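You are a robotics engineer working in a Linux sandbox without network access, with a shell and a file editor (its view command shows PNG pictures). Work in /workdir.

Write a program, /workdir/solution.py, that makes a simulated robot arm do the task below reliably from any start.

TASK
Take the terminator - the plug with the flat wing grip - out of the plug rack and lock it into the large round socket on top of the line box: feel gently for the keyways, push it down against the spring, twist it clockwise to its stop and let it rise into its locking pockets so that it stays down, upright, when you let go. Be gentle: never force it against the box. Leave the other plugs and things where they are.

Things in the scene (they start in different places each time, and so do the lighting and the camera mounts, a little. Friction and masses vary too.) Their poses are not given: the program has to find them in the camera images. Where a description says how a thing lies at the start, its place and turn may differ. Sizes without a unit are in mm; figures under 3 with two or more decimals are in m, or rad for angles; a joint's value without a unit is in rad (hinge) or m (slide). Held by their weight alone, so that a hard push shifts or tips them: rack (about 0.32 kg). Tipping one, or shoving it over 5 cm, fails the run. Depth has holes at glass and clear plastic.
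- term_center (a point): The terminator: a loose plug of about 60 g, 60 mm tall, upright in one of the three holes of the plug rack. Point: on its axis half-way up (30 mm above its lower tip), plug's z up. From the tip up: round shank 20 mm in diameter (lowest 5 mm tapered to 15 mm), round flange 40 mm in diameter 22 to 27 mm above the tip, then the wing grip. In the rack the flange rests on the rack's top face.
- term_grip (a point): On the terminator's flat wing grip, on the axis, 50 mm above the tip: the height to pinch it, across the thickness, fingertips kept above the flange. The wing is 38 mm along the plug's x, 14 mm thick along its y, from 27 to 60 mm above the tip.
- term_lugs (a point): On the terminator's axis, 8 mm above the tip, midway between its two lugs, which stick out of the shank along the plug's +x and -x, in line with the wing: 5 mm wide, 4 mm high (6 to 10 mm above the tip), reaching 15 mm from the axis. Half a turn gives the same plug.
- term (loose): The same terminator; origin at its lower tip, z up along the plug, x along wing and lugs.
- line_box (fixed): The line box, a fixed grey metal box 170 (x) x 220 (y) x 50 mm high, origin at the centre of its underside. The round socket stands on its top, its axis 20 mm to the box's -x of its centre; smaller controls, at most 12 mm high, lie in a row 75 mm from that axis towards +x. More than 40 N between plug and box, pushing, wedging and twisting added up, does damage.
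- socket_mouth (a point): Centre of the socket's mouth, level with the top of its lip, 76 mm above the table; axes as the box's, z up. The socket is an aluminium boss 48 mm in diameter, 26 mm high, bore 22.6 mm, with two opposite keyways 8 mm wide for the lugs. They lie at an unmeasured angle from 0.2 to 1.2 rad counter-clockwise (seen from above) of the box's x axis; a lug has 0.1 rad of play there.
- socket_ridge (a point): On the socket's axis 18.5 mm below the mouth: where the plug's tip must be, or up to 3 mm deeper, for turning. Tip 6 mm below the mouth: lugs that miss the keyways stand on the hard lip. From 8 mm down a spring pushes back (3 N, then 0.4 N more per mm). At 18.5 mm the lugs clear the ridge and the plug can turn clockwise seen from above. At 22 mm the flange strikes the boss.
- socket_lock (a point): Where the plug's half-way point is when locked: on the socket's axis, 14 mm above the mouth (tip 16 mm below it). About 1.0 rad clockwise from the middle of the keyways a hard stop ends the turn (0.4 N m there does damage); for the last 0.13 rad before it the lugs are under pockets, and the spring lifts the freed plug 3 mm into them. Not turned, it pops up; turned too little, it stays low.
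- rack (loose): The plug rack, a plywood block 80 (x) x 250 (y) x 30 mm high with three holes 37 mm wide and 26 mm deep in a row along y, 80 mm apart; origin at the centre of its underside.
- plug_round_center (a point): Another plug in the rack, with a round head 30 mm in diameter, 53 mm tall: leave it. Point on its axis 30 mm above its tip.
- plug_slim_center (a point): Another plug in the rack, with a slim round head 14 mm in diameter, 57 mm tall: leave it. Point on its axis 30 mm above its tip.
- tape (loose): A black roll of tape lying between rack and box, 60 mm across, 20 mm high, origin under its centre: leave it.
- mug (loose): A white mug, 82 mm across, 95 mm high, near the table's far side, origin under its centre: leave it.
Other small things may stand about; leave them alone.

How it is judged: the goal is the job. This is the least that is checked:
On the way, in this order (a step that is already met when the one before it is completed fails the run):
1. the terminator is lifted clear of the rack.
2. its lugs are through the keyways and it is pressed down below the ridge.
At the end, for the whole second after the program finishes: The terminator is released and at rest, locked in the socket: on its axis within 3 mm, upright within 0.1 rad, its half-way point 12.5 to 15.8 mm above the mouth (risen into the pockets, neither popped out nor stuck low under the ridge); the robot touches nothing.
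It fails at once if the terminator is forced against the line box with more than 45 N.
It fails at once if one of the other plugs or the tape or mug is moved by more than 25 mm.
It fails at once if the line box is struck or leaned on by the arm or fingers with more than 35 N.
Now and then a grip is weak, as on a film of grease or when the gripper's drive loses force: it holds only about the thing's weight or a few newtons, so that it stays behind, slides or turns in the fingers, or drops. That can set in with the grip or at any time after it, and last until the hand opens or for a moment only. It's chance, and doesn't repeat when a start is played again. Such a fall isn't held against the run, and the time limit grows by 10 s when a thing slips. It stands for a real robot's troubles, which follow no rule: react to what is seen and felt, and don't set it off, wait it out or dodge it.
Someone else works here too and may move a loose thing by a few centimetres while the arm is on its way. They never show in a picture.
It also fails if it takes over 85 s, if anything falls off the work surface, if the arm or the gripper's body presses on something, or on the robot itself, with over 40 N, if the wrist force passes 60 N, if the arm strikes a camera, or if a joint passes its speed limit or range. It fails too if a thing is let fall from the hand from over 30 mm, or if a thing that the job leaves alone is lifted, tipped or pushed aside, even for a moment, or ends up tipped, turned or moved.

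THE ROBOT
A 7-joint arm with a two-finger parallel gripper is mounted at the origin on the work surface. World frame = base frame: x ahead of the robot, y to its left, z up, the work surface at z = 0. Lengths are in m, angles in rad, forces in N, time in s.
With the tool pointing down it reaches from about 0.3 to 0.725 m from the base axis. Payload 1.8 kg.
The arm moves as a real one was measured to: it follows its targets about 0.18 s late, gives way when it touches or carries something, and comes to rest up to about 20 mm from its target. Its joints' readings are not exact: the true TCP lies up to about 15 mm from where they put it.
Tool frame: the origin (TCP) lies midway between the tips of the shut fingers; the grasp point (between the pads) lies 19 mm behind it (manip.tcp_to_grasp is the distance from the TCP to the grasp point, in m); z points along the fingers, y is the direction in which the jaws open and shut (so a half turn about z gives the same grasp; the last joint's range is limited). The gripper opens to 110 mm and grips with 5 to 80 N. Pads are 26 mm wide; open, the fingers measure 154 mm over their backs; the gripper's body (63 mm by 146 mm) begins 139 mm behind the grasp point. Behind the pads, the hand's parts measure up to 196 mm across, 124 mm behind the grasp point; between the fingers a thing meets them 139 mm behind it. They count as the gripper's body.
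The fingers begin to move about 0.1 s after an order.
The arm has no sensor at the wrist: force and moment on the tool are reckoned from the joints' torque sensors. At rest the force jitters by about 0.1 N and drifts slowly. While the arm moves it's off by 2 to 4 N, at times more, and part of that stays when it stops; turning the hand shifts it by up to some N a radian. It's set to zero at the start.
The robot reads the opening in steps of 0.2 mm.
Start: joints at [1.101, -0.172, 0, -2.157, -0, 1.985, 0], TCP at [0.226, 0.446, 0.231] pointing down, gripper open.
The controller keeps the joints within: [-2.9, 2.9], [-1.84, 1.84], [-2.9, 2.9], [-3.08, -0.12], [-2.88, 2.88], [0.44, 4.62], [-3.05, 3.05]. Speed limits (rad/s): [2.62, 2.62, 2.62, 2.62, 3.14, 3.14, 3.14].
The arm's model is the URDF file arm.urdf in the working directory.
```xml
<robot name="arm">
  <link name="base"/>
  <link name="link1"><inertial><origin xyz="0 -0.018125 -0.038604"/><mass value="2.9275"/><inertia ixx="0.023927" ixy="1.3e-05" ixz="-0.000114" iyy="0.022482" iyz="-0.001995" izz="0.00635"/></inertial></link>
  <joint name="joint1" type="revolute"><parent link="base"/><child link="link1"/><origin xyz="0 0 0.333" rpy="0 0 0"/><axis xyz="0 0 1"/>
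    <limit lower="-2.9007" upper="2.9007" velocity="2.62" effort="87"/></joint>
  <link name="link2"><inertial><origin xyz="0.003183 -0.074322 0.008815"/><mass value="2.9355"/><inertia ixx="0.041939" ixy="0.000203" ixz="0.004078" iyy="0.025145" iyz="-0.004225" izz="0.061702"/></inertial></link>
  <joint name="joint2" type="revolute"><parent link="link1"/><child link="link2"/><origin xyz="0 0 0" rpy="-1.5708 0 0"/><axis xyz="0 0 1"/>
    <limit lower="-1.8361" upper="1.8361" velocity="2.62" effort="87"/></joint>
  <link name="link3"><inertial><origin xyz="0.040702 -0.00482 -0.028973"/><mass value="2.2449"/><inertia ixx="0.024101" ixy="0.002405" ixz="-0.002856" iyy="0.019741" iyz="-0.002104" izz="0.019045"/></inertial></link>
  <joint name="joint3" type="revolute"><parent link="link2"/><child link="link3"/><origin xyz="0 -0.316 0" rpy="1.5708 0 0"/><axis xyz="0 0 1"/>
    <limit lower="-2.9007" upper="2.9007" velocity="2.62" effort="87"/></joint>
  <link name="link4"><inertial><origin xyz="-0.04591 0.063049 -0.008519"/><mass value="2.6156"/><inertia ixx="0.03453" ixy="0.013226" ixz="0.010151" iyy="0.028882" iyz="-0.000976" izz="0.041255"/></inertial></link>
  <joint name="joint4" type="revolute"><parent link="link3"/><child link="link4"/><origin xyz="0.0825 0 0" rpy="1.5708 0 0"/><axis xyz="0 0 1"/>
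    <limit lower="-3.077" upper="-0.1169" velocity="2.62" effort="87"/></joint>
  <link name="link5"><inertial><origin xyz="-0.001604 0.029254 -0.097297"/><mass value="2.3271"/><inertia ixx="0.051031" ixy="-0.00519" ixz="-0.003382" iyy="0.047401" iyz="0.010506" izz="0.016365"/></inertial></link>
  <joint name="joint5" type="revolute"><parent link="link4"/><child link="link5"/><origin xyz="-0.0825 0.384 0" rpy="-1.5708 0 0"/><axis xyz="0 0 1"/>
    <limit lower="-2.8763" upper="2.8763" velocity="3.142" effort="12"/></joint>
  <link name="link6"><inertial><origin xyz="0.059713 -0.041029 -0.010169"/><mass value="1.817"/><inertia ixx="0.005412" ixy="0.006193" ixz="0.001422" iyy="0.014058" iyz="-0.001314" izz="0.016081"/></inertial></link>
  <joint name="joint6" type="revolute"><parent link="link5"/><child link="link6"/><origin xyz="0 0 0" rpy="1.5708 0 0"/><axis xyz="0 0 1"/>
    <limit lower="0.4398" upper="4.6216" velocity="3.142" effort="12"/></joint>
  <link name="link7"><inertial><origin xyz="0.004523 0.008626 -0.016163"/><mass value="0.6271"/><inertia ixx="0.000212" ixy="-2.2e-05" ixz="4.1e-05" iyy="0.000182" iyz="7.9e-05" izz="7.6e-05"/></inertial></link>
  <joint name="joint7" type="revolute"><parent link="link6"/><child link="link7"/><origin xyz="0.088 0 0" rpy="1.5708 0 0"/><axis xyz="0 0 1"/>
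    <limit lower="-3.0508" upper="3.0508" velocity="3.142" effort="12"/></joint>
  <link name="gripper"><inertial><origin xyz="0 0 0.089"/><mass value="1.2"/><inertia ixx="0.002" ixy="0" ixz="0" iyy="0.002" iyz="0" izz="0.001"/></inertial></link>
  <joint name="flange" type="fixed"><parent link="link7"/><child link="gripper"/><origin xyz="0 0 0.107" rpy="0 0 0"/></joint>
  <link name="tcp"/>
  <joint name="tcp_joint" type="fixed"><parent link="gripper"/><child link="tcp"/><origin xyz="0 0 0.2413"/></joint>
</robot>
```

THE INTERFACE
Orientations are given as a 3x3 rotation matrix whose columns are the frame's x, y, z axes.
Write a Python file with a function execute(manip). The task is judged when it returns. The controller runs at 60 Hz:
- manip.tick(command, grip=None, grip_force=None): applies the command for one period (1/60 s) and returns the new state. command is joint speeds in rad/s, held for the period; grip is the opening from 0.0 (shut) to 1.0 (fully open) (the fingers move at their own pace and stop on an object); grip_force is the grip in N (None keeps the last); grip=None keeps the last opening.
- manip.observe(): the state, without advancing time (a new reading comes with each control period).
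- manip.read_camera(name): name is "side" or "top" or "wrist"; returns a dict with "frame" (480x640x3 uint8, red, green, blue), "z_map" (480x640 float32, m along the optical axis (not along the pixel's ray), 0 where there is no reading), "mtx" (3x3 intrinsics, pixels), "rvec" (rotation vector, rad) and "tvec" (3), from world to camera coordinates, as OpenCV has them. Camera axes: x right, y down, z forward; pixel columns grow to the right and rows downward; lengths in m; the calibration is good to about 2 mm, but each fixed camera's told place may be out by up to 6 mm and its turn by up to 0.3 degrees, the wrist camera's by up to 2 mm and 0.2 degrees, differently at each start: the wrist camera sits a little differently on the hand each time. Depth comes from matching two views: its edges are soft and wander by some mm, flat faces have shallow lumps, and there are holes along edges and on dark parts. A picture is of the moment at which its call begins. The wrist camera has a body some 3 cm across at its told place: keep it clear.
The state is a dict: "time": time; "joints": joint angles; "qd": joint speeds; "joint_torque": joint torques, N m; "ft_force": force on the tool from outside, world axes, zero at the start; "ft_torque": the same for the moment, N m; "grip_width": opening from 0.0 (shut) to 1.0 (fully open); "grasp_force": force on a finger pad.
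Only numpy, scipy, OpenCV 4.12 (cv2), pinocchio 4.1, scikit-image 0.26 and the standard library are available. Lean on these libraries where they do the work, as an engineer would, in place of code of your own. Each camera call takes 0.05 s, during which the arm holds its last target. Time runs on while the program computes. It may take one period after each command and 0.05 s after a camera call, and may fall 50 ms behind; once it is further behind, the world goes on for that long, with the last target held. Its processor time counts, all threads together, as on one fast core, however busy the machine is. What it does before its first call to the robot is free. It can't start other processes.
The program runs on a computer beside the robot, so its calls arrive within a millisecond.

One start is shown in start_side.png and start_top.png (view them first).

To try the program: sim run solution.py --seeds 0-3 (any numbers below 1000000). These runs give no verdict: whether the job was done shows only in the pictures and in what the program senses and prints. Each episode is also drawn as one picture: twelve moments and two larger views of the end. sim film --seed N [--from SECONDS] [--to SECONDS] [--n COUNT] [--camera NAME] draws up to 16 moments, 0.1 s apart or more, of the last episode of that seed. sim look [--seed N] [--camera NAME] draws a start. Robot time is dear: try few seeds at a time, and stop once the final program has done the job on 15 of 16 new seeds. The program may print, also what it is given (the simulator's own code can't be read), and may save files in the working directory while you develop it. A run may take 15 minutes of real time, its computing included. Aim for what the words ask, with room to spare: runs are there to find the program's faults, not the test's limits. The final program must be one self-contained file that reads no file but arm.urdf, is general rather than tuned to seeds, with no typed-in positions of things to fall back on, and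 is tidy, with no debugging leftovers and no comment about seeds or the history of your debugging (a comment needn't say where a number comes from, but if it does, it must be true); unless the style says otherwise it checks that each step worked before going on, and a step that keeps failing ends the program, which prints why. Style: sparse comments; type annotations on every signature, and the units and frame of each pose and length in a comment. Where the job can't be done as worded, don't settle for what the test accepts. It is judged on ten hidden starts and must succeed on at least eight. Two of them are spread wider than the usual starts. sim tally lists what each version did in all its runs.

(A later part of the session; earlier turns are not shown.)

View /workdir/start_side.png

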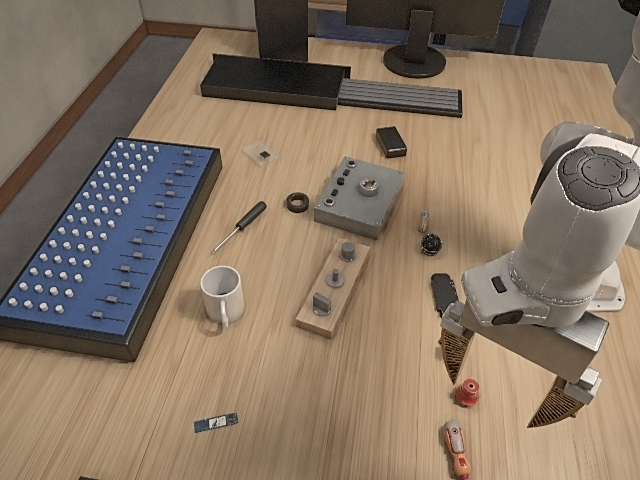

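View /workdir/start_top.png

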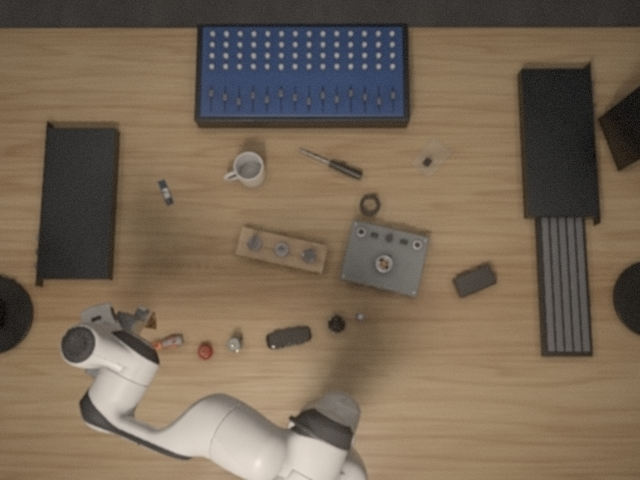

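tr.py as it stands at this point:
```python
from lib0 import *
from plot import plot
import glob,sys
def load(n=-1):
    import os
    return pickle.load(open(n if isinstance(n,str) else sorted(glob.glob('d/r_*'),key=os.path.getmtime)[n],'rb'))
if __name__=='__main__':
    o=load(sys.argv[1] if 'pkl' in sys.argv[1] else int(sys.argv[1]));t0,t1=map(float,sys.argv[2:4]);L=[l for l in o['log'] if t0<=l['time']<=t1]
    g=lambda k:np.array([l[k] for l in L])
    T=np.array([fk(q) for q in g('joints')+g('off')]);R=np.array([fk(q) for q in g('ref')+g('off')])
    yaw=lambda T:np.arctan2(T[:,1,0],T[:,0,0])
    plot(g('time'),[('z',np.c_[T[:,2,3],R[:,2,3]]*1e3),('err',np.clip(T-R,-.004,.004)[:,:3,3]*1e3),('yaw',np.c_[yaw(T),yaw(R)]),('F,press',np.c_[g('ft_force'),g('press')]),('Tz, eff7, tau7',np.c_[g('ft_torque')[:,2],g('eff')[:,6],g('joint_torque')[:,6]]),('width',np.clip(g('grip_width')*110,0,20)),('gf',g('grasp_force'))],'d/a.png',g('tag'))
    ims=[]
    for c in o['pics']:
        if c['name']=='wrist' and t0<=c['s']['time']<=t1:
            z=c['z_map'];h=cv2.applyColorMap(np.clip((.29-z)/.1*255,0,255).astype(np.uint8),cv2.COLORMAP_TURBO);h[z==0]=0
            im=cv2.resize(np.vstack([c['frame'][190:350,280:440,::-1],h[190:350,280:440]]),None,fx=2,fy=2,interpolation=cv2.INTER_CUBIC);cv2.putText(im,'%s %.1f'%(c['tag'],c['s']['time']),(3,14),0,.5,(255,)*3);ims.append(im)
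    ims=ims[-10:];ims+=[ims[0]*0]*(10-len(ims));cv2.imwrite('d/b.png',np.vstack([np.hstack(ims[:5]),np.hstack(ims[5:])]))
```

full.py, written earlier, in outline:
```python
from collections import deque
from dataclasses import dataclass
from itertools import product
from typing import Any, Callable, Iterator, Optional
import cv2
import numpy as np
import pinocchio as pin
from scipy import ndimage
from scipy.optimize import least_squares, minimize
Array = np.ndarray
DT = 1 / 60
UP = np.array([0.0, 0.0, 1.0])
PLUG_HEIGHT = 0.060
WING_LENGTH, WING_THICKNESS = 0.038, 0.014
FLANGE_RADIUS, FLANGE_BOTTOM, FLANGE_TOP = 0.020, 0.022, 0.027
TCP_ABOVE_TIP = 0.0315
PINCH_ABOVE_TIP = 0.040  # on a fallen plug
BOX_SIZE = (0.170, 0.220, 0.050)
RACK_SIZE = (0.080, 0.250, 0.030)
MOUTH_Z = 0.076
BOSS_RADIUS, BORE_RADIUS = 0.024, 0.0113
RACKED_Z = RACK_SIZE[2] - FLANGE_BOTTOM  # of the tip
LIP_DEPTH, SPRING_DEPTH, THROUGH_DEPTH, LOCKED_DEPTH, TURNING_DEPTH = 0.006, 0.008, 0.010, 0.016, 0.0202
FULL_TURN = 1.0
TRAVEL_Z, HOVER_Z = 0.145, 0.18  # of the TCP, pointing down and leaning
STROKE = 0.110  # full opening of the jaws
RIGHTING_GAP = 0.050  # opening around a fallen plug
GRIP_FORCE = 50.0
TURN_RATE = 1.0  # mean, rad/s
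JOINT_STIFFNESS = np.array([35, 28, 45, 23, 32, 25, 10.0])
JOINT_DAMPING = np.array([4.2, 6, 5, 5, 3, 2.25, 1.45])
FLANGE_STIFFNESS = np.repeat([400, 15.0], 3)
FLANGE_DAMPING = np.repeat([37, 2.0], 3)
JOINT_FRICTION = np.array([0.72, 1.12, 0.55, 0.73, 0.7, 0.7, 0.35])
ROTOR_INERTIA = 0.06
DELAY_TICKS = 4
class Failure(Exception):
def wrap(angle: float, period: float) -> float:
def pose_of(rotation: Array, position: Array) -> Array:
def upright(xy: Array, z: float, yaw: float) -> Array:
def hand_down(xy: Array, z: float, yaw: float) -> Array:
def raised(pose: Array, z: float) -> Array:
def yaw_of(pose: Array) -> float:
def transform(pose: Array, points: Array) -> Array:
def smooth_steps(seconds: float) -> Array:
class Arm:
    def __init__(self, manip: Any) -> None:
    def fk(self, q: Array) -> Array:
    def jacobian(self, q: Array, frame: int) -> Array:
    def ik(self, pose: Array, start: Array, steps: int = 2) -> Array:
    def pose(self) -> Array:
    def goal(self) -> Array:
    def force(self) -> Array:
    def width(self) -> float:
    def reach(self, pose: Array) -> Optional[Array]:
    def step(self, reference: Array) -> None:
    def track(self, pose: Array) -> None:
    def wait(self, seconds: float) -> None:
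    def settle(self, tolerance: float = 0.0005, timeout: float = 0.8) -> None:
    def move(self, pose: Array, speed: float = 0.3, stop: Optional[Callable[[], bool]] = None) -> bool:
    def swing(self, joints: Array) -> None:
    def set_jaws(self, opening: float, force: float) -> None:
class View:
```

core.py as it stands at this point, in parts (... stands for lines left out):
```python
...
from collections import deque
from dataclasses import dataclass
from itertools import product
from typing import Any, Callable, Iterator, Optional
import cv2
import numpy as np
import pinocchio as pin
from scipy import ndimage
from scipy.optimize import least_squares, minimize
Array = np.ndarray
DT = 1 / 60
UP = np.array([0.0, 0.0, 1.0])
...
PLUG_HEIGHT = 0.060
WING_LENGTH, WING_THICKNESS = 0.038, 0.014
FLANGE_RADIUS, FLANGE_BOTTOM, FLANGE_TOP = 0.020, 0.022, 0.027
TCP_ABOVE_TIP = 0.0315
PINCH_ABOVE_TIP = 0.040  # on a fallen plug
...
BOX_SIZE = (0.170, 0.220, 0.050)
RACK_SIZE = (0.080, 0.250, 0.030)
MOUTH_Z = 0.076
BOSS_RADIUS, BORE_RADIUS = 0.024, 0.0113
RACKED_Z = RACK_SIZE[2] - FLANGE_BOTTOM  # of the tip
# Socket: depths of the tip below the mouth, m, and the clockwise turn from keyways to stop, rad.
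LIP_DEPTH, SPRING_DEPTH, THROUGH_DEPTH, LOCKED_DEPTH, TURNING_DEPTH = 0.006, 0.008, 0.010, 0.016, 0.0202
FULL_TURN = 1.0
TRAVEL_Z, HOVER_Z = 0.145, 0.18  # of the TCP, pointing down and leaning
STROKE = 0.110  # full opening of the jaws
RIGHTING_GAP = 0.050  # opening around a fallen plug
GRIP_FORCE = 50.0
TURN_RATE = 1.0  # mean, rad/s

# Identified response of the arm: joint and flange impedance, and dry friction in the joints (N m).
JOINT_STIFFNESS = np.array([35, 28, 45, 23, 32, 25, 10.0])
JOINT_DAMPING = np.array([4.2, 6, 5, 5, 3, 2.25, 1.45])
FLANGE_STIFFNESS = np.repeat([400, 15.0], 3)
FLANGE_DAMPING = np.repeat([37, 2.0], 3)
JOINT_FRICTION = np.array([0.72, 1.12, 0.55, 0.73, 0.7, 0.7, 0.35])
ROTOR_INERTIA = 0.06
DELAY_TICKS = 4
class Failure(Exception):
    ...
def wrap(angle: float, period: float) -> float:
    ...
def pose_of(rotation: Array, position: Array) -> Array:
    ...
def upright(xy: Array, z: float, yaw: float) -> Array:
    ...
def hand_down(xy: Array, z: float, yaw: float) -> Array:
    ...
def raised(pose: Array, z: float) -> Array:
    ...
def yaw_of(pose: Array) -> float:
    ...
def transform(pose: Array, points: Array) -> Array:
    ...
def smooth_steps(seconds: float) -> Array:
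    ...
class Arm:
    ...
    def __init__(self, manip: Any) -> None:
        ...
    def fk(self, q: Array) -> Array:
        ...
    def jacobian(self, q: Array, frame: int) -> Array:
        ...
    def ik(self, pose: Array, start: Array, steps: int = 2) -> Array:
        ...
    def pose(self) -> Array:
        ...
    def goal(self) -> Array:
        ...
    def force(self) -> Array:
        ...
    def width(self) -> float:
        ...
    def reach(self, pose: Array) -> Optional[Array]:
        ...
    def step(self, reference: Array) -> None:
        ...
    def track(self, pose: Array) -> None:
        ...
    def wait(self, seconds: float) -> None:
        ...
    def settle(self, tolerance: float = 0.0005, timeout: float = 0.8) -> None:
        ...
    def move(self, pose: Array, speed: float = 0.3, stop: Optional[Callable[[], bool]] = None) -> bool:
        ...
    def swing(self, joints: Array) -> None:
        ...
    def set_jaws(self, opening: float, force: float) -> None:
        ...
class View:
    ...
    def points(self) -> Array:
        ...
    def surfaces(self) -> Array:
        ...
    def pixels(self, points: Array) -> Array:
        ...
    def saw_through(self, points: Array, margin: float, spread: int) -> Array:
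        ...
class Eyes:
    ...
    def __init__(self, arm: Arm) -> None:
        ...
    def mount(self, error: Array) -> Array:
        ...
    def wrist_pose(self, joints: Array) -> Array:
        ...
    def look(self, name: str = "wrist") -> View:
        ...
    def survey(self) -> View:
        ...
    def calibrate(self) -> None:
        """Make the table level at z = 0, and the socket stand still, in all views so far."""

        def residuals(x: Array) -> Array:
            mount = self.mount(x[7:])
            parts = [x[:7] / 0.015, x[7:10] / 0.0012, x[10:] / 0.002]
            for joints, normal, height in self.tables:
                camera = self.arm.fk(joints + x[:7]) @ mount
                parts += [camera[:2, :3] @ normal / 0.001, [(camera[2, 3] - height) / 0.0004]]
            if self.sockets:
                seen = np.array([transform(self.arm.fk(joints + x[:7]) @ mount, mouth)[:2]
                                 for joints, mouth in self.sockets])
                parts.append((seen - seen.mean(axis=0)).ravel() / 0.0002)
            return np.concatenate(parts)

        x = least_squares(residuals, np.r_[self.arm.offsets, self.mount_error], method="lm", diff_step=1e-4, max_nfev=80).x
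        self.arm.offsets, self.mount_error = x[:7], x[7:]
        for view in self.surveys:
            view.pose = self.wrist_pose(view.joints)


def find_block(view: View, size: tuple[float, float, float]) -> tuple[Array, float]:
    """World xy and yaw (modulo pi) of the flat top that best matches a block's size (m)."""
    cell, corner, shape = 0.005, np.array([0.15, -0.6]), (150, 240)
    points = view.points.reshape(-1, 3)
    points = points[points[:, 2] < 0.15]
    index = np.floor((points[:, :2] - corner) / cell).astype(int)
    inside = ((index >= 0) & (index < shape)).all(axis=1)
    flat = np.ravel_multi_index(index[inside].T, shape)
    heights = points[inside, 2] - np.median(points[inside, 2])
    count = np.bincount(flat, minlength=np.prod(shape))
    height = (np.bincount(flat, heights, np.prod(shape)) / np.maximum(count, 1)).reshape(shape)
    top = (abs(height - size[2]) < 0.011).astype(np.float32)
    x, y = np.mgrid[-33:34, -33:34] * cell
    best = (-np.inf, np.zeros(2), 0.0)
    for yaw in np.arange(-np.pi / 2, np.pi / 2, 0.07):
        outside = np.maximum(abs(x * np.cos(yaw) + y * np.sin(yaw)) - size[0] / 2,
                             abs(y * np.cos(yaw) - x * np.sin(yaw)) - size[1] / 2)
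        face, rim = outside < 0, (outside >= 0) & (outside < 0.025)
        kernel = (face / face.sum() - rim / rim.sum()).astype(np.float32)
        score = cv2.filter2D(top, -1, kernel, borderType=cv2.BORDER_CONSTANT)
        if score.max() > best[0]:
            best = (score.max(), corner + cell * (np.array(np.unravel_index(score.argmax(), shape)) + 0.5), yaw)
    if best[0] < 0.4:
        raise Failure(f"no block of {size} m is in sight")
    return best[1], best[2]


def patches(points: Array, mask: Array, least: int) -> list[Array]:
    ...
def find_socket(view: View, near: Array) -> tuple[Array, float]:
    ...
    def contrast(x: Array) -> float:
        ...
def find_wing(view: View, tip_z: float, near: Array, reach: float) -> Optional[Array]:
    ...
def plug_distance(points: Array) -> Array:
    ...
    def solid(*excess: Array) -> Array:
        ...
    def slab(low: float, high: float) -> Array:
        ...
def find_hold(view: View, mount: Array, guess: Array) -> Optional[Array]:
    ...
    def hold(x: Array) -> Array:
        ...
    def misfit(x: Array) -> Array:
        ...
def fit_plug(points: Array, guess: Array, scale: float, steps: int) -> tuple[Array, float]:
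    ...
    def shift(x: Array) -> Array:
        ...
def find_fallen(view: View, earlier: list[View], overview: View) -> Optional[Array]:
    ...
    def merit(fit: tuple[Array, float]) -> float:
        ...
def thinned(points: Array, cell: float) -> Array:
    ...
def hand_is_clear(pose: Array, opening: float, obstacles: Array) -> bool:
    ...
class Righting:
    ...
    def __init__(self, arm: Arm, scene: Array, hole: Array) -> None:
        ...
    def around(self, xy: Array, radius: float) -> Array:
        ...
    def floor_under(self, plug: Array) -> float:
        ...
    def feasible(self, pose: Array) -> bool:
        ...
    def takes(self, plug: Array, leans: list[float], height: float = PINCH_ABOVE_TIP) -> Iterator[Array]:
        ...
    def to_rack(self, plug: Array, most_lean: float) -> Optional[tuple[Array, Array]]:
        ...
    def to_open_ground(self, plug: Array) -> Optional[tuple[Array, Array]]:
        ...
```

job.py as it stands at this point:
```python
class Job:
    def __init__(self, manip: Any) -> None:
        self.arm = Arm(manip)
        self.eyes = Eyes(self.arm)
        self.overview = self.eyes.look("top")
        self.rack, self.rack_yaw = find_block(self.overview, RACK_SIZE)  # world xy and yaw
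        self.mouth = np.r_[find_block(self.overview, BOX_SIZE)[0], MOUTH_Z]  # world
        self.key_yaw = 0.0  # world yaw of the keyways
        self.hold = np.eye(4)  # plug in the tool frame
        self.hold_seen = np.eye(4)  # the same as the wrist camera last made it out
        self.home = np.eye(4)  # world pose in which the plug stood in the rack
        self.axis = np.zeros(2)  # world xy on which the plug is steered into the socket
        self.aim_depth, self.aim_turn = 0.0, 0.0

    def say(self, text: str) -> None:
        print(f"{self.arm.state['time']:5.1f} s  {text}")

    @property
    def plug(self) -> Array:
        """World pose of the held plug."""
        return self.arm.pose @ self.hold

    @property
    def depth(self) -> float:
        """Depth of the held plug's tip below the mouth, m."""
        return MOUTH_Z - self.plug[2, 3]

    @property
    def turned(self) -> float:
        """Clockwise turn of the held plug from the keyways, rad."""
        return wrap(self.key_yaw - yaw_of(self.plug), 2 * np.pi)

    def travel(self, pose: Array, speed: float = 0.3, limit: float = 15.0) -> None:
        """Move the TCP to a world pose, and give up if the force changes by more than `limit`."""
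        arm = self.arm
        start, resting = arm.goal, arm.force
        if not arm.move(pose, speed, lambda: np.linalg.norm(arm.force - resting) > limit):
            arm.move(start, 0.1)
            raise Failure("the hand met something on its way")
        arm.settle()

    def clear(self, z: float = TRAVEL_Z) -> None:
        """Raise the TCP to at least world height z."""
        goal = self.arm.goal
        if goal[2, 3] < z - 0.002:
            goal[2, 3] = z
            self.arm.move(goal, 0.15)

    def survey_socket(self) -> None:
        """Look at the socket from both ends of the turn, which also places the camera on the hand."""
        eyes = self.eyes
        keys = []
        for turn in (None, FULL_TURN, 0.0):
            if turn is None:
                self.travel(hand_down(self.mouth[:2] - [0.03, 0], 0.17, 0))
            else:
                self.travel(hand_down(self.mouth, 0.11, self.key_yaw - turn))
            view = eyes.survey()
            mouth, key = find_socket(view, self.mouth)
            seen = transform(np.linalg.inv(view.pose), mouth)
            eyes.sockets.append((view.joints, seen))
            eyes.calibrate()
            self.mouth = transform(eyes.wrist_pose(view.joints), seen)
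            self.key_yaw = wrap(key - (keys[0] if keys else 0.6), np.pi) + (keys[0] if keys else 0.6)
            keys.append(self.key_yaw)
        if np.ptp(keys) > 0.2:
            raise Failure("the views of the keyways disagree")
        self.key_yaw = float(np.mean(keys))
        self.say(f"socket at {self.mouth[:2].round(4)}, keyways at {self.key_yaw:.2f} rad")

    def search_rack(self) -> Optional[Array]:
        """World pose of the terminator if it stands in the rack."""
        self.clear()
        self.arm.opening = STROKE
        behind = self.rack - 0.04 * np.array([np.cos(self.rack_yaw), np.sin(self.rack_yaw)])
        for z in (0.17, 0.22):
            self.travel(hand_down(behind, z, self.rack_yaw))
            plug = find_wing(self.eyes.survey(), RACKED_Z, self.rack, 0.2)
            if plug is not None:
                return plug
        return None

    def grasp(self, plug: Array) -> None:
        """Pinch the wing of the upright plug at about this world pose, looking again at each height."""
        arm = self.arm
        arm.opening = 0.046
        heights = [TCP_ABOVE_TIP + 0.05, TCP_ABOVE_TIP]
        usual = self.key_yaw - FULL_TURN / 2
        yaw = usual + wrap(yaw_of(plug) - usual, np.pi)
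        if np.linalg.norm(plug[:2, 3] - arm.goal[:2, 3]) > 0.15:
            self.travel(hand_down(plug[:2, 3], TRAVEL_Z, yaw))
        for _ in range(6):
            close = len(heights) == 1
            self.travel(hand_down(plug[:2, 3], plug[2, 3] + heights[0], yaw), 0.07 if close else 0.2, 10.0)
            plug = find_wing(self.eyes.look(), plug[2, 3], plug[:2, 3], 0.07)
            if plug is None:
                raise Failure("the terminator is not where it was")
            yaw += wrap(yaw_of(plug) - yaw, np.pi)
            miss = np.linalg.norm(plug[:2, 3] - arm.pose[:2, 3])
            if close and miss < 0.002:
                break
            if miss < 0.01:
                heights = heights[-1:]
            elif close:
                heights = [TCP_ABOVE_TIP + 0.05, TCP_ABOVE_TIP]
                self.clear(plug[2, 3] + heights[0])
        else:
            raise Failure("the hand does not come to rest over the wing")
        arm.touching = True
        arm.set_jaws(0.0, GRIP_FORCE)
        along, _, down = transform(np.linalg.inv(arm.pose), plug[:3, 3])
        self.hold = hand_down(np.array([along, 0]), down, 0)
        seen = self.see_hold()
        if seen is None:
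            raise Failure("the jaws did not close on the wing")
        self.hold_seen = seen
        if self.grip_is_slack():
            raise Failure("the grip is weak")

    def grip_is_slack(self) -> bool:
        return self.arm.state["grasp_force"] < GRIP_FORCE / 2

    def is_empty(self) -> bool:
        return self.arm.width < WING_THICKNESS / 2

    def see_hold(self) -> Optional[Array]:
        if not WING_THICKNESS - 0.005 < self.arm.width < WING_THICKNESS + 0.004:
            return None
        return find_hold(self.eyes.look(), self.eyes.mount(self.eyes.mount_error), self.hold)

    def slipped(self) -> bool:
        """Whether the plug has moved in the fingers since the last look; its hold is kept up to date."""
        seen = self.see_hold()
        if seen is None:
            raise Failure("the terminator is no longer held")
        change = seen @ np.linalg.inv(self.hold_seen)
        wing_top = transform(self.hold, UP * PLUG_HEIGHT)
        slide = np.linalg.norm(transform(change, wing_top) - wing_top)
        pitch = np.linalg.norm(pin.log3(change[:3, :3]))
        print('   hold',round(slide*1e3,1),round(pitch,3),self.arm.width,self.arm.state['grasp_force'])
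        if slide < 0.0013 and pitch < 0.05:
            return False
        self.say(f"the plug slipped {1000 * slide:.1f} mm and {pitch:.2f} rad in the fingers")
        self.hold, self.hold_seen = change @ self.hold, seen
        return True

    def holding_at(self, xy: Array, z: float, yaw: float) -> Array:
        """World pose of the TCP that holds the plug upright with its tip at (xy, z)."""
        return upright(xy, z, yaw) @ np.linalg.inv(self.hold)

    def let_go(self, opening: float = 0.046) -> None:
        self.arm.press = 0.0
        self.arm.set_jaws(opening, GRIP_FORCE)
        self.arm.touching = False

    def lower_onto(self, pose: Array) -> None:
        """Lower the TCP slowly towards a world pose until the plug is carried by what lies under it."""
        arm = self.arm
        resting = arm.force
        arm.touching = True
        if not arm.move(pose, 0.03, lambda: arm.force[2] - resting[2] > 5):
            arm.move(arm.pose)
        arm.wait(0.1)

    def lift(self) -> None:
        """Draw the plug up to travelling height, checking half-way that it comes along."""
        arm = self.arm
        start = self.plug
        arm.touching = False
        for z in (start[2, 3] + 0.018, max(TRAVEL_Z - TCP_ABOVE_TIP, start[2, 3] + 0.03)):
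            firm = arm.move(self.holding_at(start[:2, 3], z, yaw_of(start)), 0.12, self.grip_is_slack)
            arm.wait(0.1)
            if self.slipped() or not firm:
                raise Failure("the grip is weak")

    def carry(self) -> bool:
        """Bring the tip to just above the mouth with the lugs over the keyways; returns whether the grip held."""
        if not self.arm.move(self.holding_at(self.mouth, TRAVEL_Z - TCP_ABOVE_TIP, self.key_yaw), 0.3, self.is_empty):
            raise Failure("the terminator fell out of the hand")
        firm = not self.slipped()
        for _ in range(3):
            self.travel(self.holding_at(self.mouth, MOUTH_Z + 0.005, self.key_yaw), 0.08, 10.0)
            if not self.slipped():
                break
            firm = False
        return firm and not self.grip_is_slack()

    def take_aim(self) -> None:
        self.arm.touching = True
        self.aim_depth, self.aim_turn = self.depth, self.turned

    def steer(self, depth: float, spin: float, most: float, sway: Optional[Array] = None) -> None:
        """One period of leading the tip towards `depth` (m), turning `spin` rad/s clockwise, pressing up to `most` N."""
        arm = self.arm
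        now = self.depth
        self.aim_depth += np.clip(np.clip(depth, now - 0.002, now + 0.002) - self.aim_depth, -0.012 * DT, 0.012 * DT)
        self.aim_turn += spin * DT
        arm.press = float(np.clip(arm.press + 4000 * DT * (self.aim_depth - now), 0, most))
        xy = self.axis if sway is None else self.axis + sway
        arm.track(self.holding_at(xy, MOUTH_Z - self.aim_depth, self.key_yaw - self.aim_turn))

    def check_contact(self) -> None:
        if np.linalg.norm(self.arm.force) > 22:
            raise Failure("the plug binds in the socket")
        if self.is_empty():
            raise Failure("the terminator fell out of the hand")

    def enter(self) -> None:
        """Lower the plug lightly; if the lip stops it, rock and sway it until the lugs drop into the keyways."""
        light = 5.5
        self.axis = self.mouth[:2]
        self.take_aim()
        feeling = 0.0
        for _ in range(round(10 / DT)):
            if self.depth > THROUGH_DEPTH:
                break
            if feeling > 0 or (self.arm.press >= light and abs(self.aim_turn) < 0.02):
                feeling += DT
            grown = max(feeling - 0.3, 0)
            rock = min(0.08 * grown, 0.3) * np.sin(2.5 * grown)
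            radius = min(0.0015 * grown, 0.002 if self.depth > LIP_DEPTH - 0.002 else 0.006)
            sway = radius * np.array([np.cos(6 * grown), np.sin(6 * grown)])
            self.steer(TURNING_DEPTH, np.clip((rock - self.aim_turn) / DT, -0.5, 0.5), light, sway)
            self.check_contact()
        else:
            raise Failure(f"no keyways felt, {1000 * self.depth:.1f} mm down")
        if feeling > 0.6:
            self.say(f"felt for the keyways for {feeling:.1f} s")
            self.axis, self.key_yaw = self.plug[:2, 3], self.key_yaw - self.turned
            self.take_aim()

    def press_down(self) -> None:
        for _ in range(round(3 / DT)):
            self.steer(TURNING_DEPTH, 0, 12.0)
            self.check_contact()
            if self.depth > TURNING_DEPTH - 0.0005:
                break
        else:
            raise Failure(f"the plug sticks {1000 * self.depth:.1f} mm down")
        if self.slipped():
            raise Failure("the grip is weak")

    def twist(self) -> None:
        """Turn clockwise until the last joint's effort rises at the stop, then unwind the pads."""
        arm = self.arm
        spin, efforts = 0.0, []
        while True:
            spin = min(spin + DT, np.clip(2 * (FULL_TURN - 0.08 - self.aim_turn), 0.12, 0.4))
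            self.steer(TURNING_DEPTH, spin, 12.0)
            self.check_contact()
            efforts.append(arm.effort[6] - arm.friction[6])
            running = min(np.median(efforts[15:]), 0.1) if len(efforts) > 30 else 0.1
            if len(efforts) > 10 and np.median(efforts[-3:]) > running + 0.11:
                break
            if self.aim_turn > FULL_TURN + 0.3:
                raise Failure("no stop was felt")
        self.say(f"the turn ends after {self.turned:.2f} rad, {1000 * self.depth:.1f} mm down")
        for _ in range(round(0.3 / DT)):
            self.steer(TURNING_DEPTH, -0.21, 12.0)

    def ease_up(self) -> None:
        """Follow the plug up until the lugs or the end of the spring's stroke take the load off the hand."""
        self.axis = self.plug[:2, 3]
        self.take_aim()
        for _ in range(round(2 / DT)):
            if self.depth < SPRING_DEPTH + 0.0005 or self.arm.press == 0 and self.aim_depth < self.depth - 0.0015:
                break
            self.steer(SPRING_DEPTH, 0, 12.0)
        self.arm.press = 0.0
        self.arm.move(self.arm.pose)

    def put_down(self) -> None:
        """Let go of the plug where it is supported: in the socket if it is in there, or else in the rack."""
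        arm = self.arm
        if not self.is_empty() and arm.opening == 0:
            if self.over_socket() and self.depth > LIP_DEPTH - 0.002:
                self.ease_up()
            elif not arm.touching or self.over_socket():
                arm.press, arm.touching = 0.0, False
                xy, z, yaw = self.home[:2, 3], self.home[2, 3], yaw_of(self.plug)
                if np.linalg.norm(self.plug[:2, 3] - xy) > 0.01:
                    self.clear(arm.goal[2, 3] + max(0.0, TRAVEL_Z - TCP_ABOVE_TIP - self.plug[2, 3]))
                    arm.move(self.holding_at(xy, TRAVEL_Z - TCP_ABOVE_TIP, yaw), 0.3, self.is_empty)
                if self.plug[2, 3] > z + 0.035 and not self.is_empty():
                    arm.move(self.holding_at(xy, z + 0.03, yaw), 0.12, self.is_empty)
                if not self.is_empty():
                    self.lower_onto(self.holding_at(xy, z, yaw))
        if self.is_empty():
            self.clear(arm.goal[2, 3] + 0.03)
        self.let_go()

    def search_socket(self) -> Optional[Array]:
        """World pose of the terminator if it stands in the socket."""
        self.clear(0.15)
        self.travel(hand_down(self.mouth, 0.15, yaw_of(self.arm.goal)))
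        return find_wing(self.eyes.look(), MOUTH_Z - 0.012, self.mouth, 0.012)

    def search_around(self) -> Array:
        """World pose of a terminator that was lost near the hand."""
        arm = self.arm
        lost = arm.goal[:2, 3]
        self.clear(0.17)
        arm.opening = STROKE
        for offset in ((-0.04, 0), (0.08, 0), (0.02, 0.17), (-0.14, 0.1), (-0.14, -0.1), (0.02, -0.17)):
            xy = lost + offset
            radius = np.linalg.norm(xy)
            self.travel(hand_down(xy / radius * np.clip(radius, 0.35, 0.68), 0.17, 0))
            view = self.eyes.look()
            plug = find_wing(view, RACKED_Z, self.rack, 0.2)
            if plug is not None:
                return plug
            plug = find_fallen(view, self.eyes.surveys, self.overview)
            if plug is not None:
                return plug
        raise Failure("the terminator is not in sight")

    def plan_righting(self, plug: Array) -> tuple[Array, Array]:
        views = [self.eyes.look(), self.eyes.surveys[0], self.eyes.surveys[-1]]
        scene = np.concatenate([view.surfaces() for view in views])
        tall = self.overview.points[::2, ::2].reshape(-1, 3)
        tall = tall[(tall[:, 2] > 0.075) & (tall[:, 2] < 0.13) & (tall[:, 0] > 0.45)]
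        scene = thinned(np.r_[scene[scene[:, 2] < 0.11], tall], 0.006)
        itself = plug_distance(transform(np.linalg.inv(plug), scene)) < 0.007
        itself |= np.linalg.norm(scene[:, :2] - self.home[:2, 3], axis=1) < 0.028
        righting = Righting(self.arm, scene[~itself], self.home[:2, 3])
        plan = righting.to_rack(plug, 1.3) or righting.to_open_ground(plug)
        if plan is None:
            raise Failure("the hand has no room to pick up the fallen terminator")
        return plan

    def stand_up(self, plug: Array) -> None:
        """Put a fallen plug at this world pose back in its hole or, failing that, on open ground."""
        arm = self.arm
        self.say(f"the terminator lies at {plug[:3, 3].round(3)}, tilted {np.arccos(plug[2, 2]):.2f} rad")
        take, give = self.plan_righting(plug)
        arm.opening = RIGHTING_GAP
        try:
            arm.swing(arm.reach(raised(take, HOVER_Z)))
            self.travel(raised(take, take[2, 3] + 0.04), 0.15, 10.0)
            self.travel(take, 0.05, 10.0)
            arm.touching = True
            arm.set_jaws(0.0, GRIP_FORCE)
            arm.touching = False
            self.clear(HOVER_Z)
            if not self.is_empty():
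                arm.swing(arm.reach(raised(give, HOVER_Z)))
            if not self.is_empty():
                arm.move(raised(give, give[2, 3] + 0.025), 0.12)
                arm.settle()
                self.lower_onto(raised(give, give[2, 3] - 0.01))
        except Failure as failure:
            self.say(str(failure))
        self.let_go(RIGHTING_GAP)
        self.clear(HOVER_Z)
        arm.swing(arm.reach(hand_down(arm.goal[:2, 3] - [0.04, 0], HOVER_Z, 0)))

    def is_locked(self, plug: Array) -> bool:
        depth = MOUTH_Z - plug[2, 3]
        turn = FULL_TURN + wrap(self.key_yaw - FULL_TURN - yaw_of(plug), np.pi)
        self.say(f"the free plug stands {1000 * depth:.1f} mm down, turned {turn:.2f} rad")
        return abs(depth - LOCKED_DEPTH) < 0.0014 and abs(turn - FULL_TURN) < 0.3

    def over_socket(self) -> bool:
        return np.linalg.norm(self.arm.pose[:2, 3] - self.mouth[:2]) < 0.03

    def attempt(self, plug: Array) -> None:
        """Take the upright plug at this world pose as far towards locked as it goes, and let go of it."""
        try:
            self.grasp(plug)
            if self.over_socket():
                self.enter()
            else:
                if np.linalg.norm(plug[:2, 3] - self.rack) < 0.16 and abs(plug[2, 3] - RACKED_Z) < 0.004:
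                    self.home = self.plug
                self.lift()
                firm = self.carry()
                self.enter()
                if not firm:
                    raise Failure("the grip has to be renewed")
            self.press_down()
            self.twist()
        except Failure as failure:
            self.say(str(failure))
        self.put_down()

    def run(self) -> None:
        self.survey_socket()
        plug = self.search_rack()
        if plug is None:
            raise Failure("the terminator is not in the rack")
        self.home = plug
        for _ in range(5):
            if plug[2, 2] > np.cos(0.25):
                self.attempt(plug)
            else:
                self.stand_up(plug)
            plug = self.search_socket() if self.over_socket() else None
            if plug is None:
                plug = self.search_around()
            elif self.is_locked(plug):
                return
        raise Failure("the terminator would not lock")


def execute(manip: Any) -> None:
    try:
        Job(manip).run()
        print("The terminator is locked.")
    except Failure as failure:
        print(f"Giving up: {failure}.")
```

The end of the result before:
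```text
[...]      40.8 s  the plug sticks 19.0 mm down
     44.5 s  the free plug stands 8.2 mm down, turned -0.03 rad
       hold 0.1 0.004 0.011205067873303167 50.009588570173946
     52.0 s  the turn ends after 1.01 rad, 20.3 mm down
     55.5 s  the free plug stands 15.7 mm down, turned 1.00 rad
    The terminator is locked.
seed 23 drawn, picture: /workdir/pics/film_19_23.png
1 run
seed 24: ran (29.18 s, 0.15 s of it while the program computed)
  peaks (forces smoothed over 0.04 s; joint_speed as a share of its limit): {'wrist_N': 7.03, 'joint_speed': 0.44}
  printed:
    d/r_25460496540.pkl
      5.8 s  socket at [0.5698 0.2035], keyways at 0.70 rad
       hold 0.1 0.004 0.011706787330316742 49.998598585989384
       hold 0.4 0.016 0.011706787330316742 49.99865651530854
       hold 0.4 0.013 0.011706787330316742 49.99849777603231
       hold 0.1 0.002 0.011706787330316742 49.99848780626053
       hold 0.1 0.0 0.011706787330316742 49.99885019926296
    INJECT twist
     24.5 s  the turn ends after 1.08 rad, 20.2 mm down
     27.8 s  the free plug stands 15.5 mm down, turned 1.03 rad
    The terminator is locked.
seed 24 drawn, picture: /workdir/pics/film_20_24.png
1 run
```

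```bash
cd /workdir; python3 tr.py d/r_25363123477.pkl 10 43; cp d/a.png d/c.png; python3 tr.py d/r_25315949313.pkl 16 31
```

View /workdir/d/c.png

View /workdir/d/a.png

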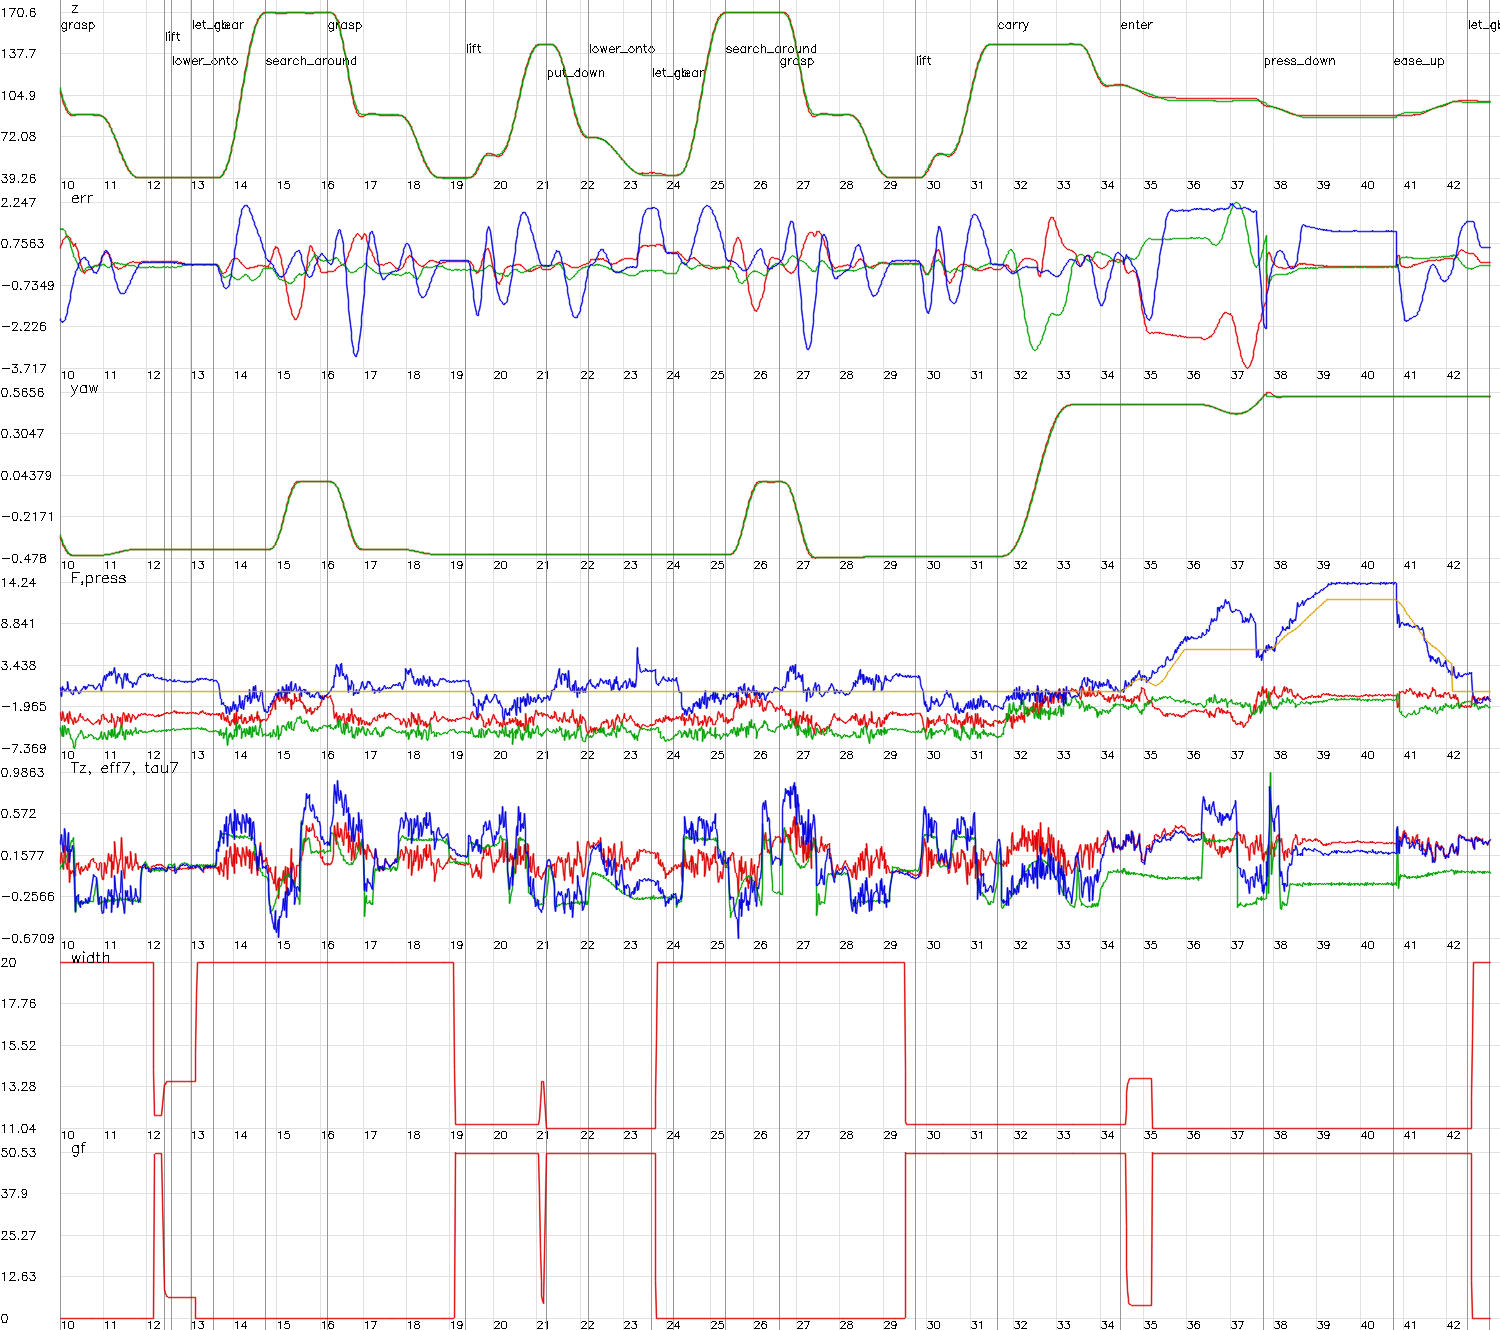

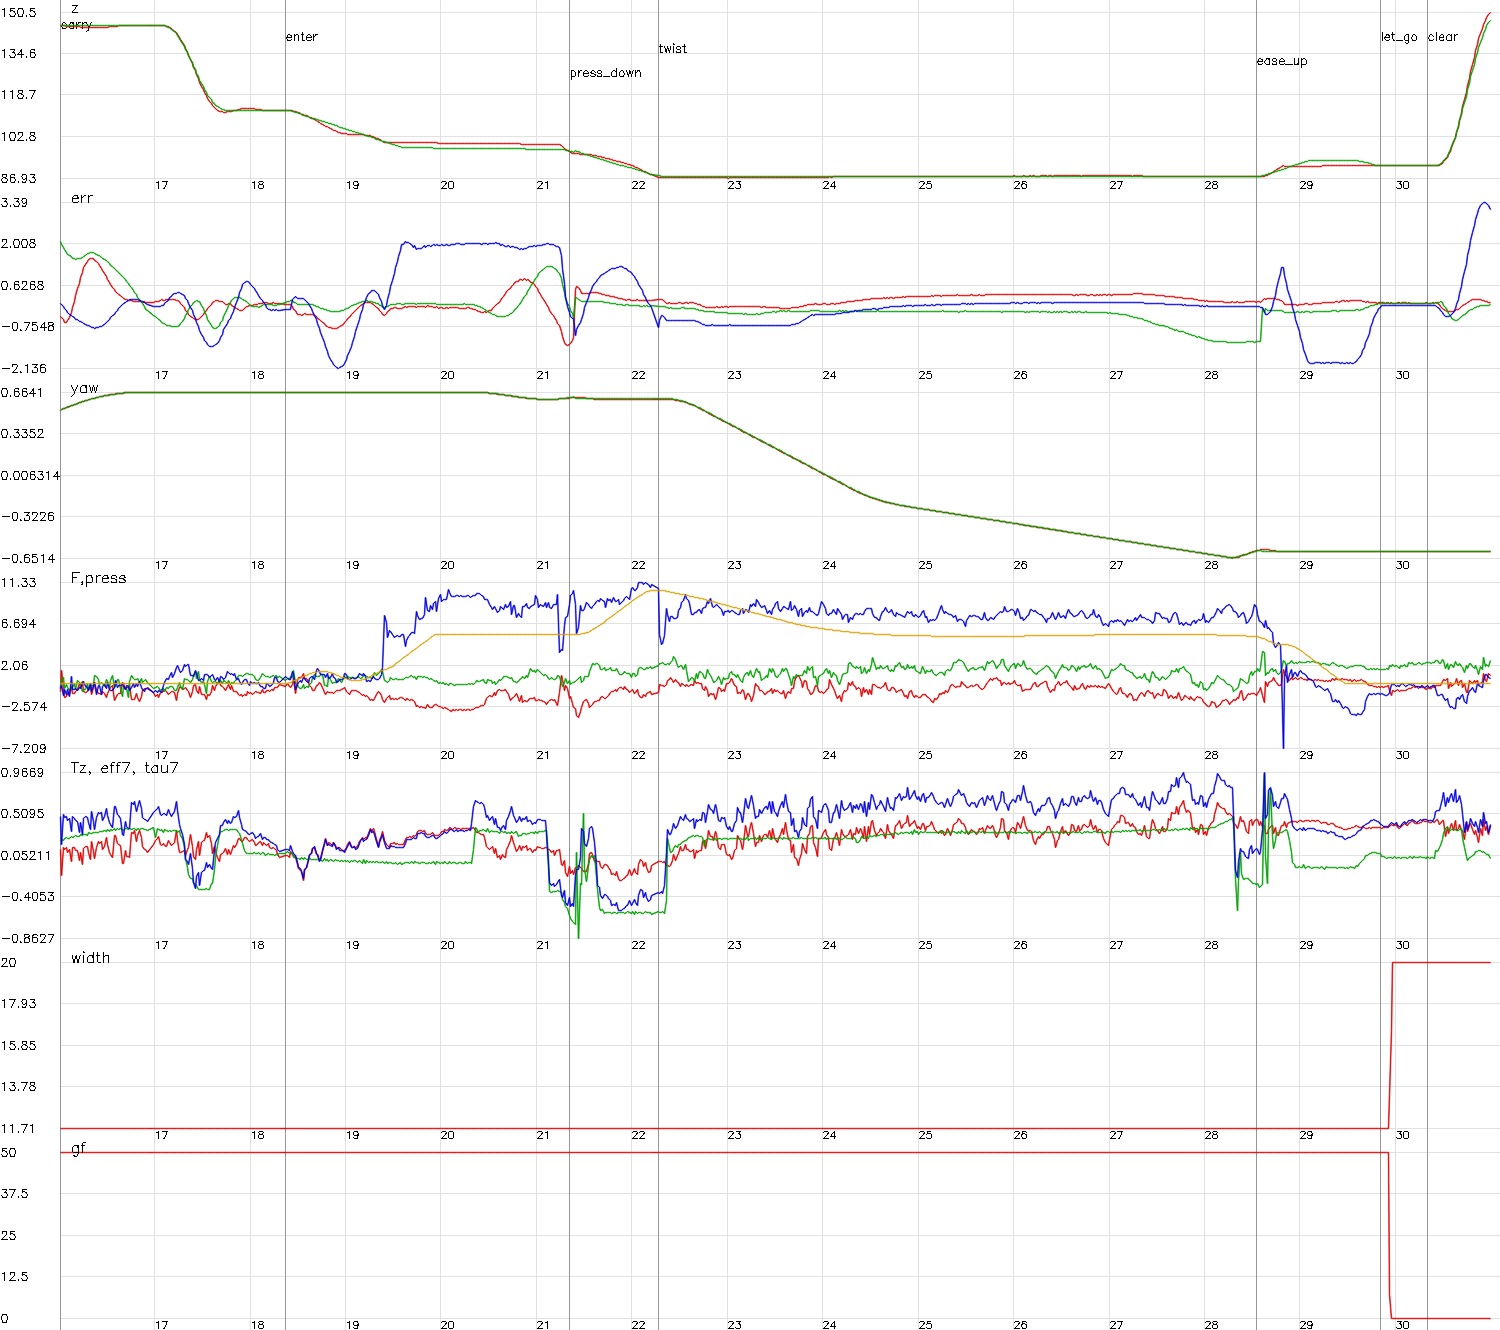

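```bash
cd /workdir; python3 - <<'E'
def rep(a,b):
    global s
    assert a in s,a
    s=s.replace(a,b)
s=open('core.py').read()
rep(', method="lm", diff_step=1e-4, max_nfev=80)',', x_scale=0.002, ftol=1e-4, max_nfev=10)')
rep('np.array([0.15, -0.6]), (150, 240)','np.array([0.2, -0.55]), (130, 220)')
open('core.py','w').write(s)
s=open('job.py').read()
rep("        print('   hold',round(slide*1e3,1),round(pitch,3),self.arm.width,self.arm.state['grasp_force'])\n","")
rep('if slide < 0.0013 and pitch < 0.05','if slide < 0.0013 and pitch < 0.06')
a=s.index('    def grasp');b=s.index('        arm.touching = True\n        arm.set_jaws(0.0, GRIP_FORCE)\n        along')
s=s[:a]+'''    def grasp(self, plug: Array) -> None:
        """Pinch the wing of the upright plug at about this world pose, looking again after each move."""
        arm = self.arm
        arm.opening = WING_GAP
        usual = self.key_yaw - FULL_TURN / 2
        yaw = usual + wrap(yaw_of(plug) - usual, np.pi)
        for _ in range(6):
            pinch = hand_down(plug[:2, 3], plug[2, 3] + TCP_ABOVE_TIP, yaw)
            off = np.linalg.norm(pinch[:2, 3] - arm.goal[:2, 3])
            aligned = off < 0.008 and abs(yaw - yaw_of(arm.goal)) < 0.25 and arm.goal[2, 3] < pinch[2, 3] + 0.06
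            if aligned:
                self.travel(pinch, 0.07, 10.0)
            else:
                self.clear(pinch[2, 3] + 0.05)
                if off > 0.15:
                    self.travel(raised(pinch, max(TRAVEL_Z, arm.goal[2, 3])))
                self.travel(raised(pinch, pinch[2, 3] + 0.05), 0.2, 10.0)
            plug = find_wing(self.eyes.look(), plug[2, 3], plug[:2, 3], 0.07)
            if plug is None:
                raise Failure("the terminator is not where it was")
            yaw += wrap(yaw_of(plug) - yaw, np.pi)
            if aligned and np.linalg.norm(plug[:2, 3] - arm.pose[:2, 3]) < 0.002:
                break
        else:
            raise Failure("the hand does not come to rest over the wing")
'''+s[b:]
rep('opening: float = 0.046','opening: float = WING_GAP')
rep('''        for _ in range(3):
            self.travel(self.holding_at(self.mouth, MOUTH_Z + 0.005, self.key_yaw), 0.08, 10.0)
            if not self.slipped():
                break
            firm = False
        return firm and not self.grip_is_slack()''','''        self.travel(self.holding_at(self.mouth, MOUTH_Z + 0.005, self.key_yaw), 0.08, 10.0)
        return not self.slipped() and firm''')
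rep('''                self.enter()
                if not firm:
                    raise Failure("the grip has to be renewed")
''','''                self.enter()
            if self.slipped() or self.grip_is_slack() or not firm:
                raise Failure("the grip has to be renewed")
''')
rep('''            self.grasp(plug)
            if self.over_socket():
                self.enter()
            else:
''','''            self.grasp(plug)
            firm = True
            if not self.over_socket():
''')
rep('''                firm = self.carry()
                self.enter()
''','''                firm = self.carry()
            self.enter()
''')
rep('''        else:
            raise Failure(f"the plug sticks {1000 * self.depth:.1f} mm down")
        if self.slipped():
            raise Failure("the grip is weak")
''','''        if self.slipped():
            raise Failure("the grip is weak")
        if self.depth < TURNING_DEPTH - 0.001:
            raise Failure(f"the plug sticks {1000 * self.depth:.1f} mm down")
''')
rep('range(round(3 / DT))','range(round(2.2 / DT))')
rep('min(np.median(efforts[15:]), 0.1) if len(efforts) > 30 else 0.1','np.clip(np.median(efforts[-40:-15]), 0.02, 0.1) if len(efforts) > 50 else 0.1')
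rep('FULL_TURN + 0.3:','FULL_TURN + 0.4:')
rep('< 0.0014 and abs(turn - FULL_TURN) < 0.3','< 0.0015 and abs(turn - FULL_TURN) < 0.35')
rep('''        take, give = self.plan_righting(plug)
''','''        take, give = self.plan_righting(plug)
        start = arm.references[-1]
''')
rep('''        arm.swing(arm.reach(hand_down(arm.goal[:2, 3] - [0.04, 0], HOVER_Z, 0)))
''','''        above = arm.reach(hand_down(arm.goal[:2, 3], HOVER_Z, 0))
        arm.swing(start if above is None else above)
''')
a=s.index('        for _ in range(5):\n            if plug[2, 2]');b=s.index('def execute')
s=s[:a]+'''        for _ in range(8):
            if plug[2, 2] < np.cos(0.25):
                self.stand_up(plug)
                plug = self.search_around()
                continue
            self.attempt(plug)
            tcp = self.arm.pose[:3, 3]
            plug = find_wing(self.eyes.look(), min(self.plug[2, 3], tcp[2] - TCP_ABOVE_TIP), tcp, 0.012)
            if self.over_socket() and (plug is None or self.is_locked(plug)):
                plug = self.search_socket()
                if plug is not None and self.is_locked(plug):
                    return
            if plug is None:
                plug = self.search_around()
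        raise Failure("the terminator would not lock")


'''+s[b:]
open('job.py','w').write(s)
s=open('core.py').read()
rep('RIGHTING_GAP = 0.050  # opening around a fallen plug','WING_GAP, RIGHTING_GAP = 0.046, 0.050  # openings around the wing and around a fallen plug')
open('core.py','w').write(s)
E
cat core.py job.py | sed 's/    if best\[0\] < 0.4:/    print(round(float(best[0]),2),best[1],end=" ")\n&/' > full.py; cat > ev4.py <<'E'
from tr import *
import full,ev,os
for f in sorted(glob.glob('d/r_*'),key=os.path.getmtime)[1:]:
    o=load(f);V=list(ev.views(o,full));full.find_block(V[0][1],full.RACK_SIZE);full.find_block(V[0][1],full.BOX_SIZE)
    w=[full.find_wing(v,.008,np.zeros(2),9) for c,v,e in V if c['tag'] in('search_rack','grasp') and c['s']['grip_width']>.3][:3]
    print([None if x is None else (x[:3,3]*1e3).round(1).tolist() for x in w],end=' ')
    E=np.array([l['eff'][6]-l['fr'][6] for l in o['log'] if l['tag']=='twist'])[:-18]
    if len(E)>100:print('margin %.3f'%min(np.clip(np.median(E[i-40:i-15]),.02,.1)+.11-np.median(E[i-3:i]) if i>50 else .21-np.median(E[i-3:i]) for i in range(11,len(E)-25)),end='')
    print()
E
python3 ev4.py
```

```text
0.75 [ 0.5825 -0.1825] 0.85 [0.5775 0.1675] [[576.4, -174.7, 7.7], [577.2, -173.6, 8.0], [577.1, -173.3, 7.9]] margin 0.082
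0.8 [ 0.4775 -0.1425] 0.85 [0.5125 0.2975] [[466.3, -218.4, 7.7], [467.9, -219.2, 7.5], [467.6, -219.2, 7.4]] margin 0.081
0.82 [0.5575 0.1775] 0.87 [ 0.4725 -0.0975] [[597.6, 240.3, 7.9], [598.0, 241.3, 8.0], [598.4, 240.8, 8.1]] margin 0.070
0.81 [0.4925 0.2875] 0.88 [ 0.4625 -0.2625] [[509.7, 359.7, 7.8], [510.4, 360.2, 8.1], [510.1, 360.5, 8.0]] margin 0.077
0.79 [ 0.5225 -0.1025] 0.89 [0.5475 0.3175] [[518.2, -99.9, 7.9], [517.9, -99.6, 8.1], [518.3, -99.4, 8.1]] margin 0.076
0.78 [0.5675 0.3475] 0.88 [ 0.5275 -0.2225] [[574.3, 428.2, 7.5], [574.2, 430.2, 7.4], [574.4, 429.9, 7.1]] margin 0.077
0.77 [ 0.4775 -0.2925] 0.86 [0.6125 0.2925] [[484.4, -222.6, 7.9], [485.4, -221.8, 8.3], [484.8, -221.6, 8.3]] 
0.8 [0.4825 0.3025] 0.87 [ 0.4575 -0.2975] [[499.1, 219.4, 7.8], [501.4, 219.2, 7.7], [501.1, 219.3, 7.8]] 
0.78 [0.6325 0.1475] 0.87 [ 0.5175 -0.2425] [[673.6, 214.7, 8.0], [674.3, 216.7, 7.7], [674.7, 216.7, 7.7]] 
0.77 [ 0.4775 -0.2925] 0.86 [0.6125 0.2925] [[484.2, -222.5, 8.0], [485.2, -221.8, 8.3], [485.2, -221.8, 8.3]] 
0.78 [0.6325 0.1475] 0.87 [ 0.5175 -0.2425] [[673.4, 214.0, 8.0], [674.3, 216.1, 7.9], [674.8, 216.1, 7.8]] 
0.8 [0.4825 0.3025] 0.87 [ 0.4575 -0.2975] [[498.5, 220.0, 7.7], [501.3, 220.0, 7.7], [501.3, 220.1, 7.7]] margin 0.128
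0.83 [ 0.4575 -0.1625] 0.84 [0.4925 0.2275] [[457.4, -157.3, 8.2], [458.4, -157.1, 8.1], [458.3, -157.0, 8.4]] margin 0.116
0.77 [0.6625 0.2725] 0.85 [ 0.5175 -0.0975] [[644.0, 183.7, 7.9], [645.5, 183.2, 8.3], [646.4, 183.4, 8.5]] margin 0.092
0.77 [ 0.5675 -0.2925] 0.86 [0.5725 0.2375] [[584.9, -367.0, 7.8], [586.4, -367.3, 7.7], [586.9, -366.9, 7.5]] margin 0.104
0.79 [0.5875 0.1225] 0.86 [ 0.6125 -0.2175] [[589.1, 202.1, 7.9], [588.6, 203.7, 7.8], [589.0, 203.6, 7.9]] margin 0.137
0.79 [ 0.4575 -0.2525] 0.87 [0.5875 0.2075] [[431.8, -331.3, 7.8], [432.6, -331.6, 7.8], [433.1, -331.5, 7.7]] margin 0.128
```

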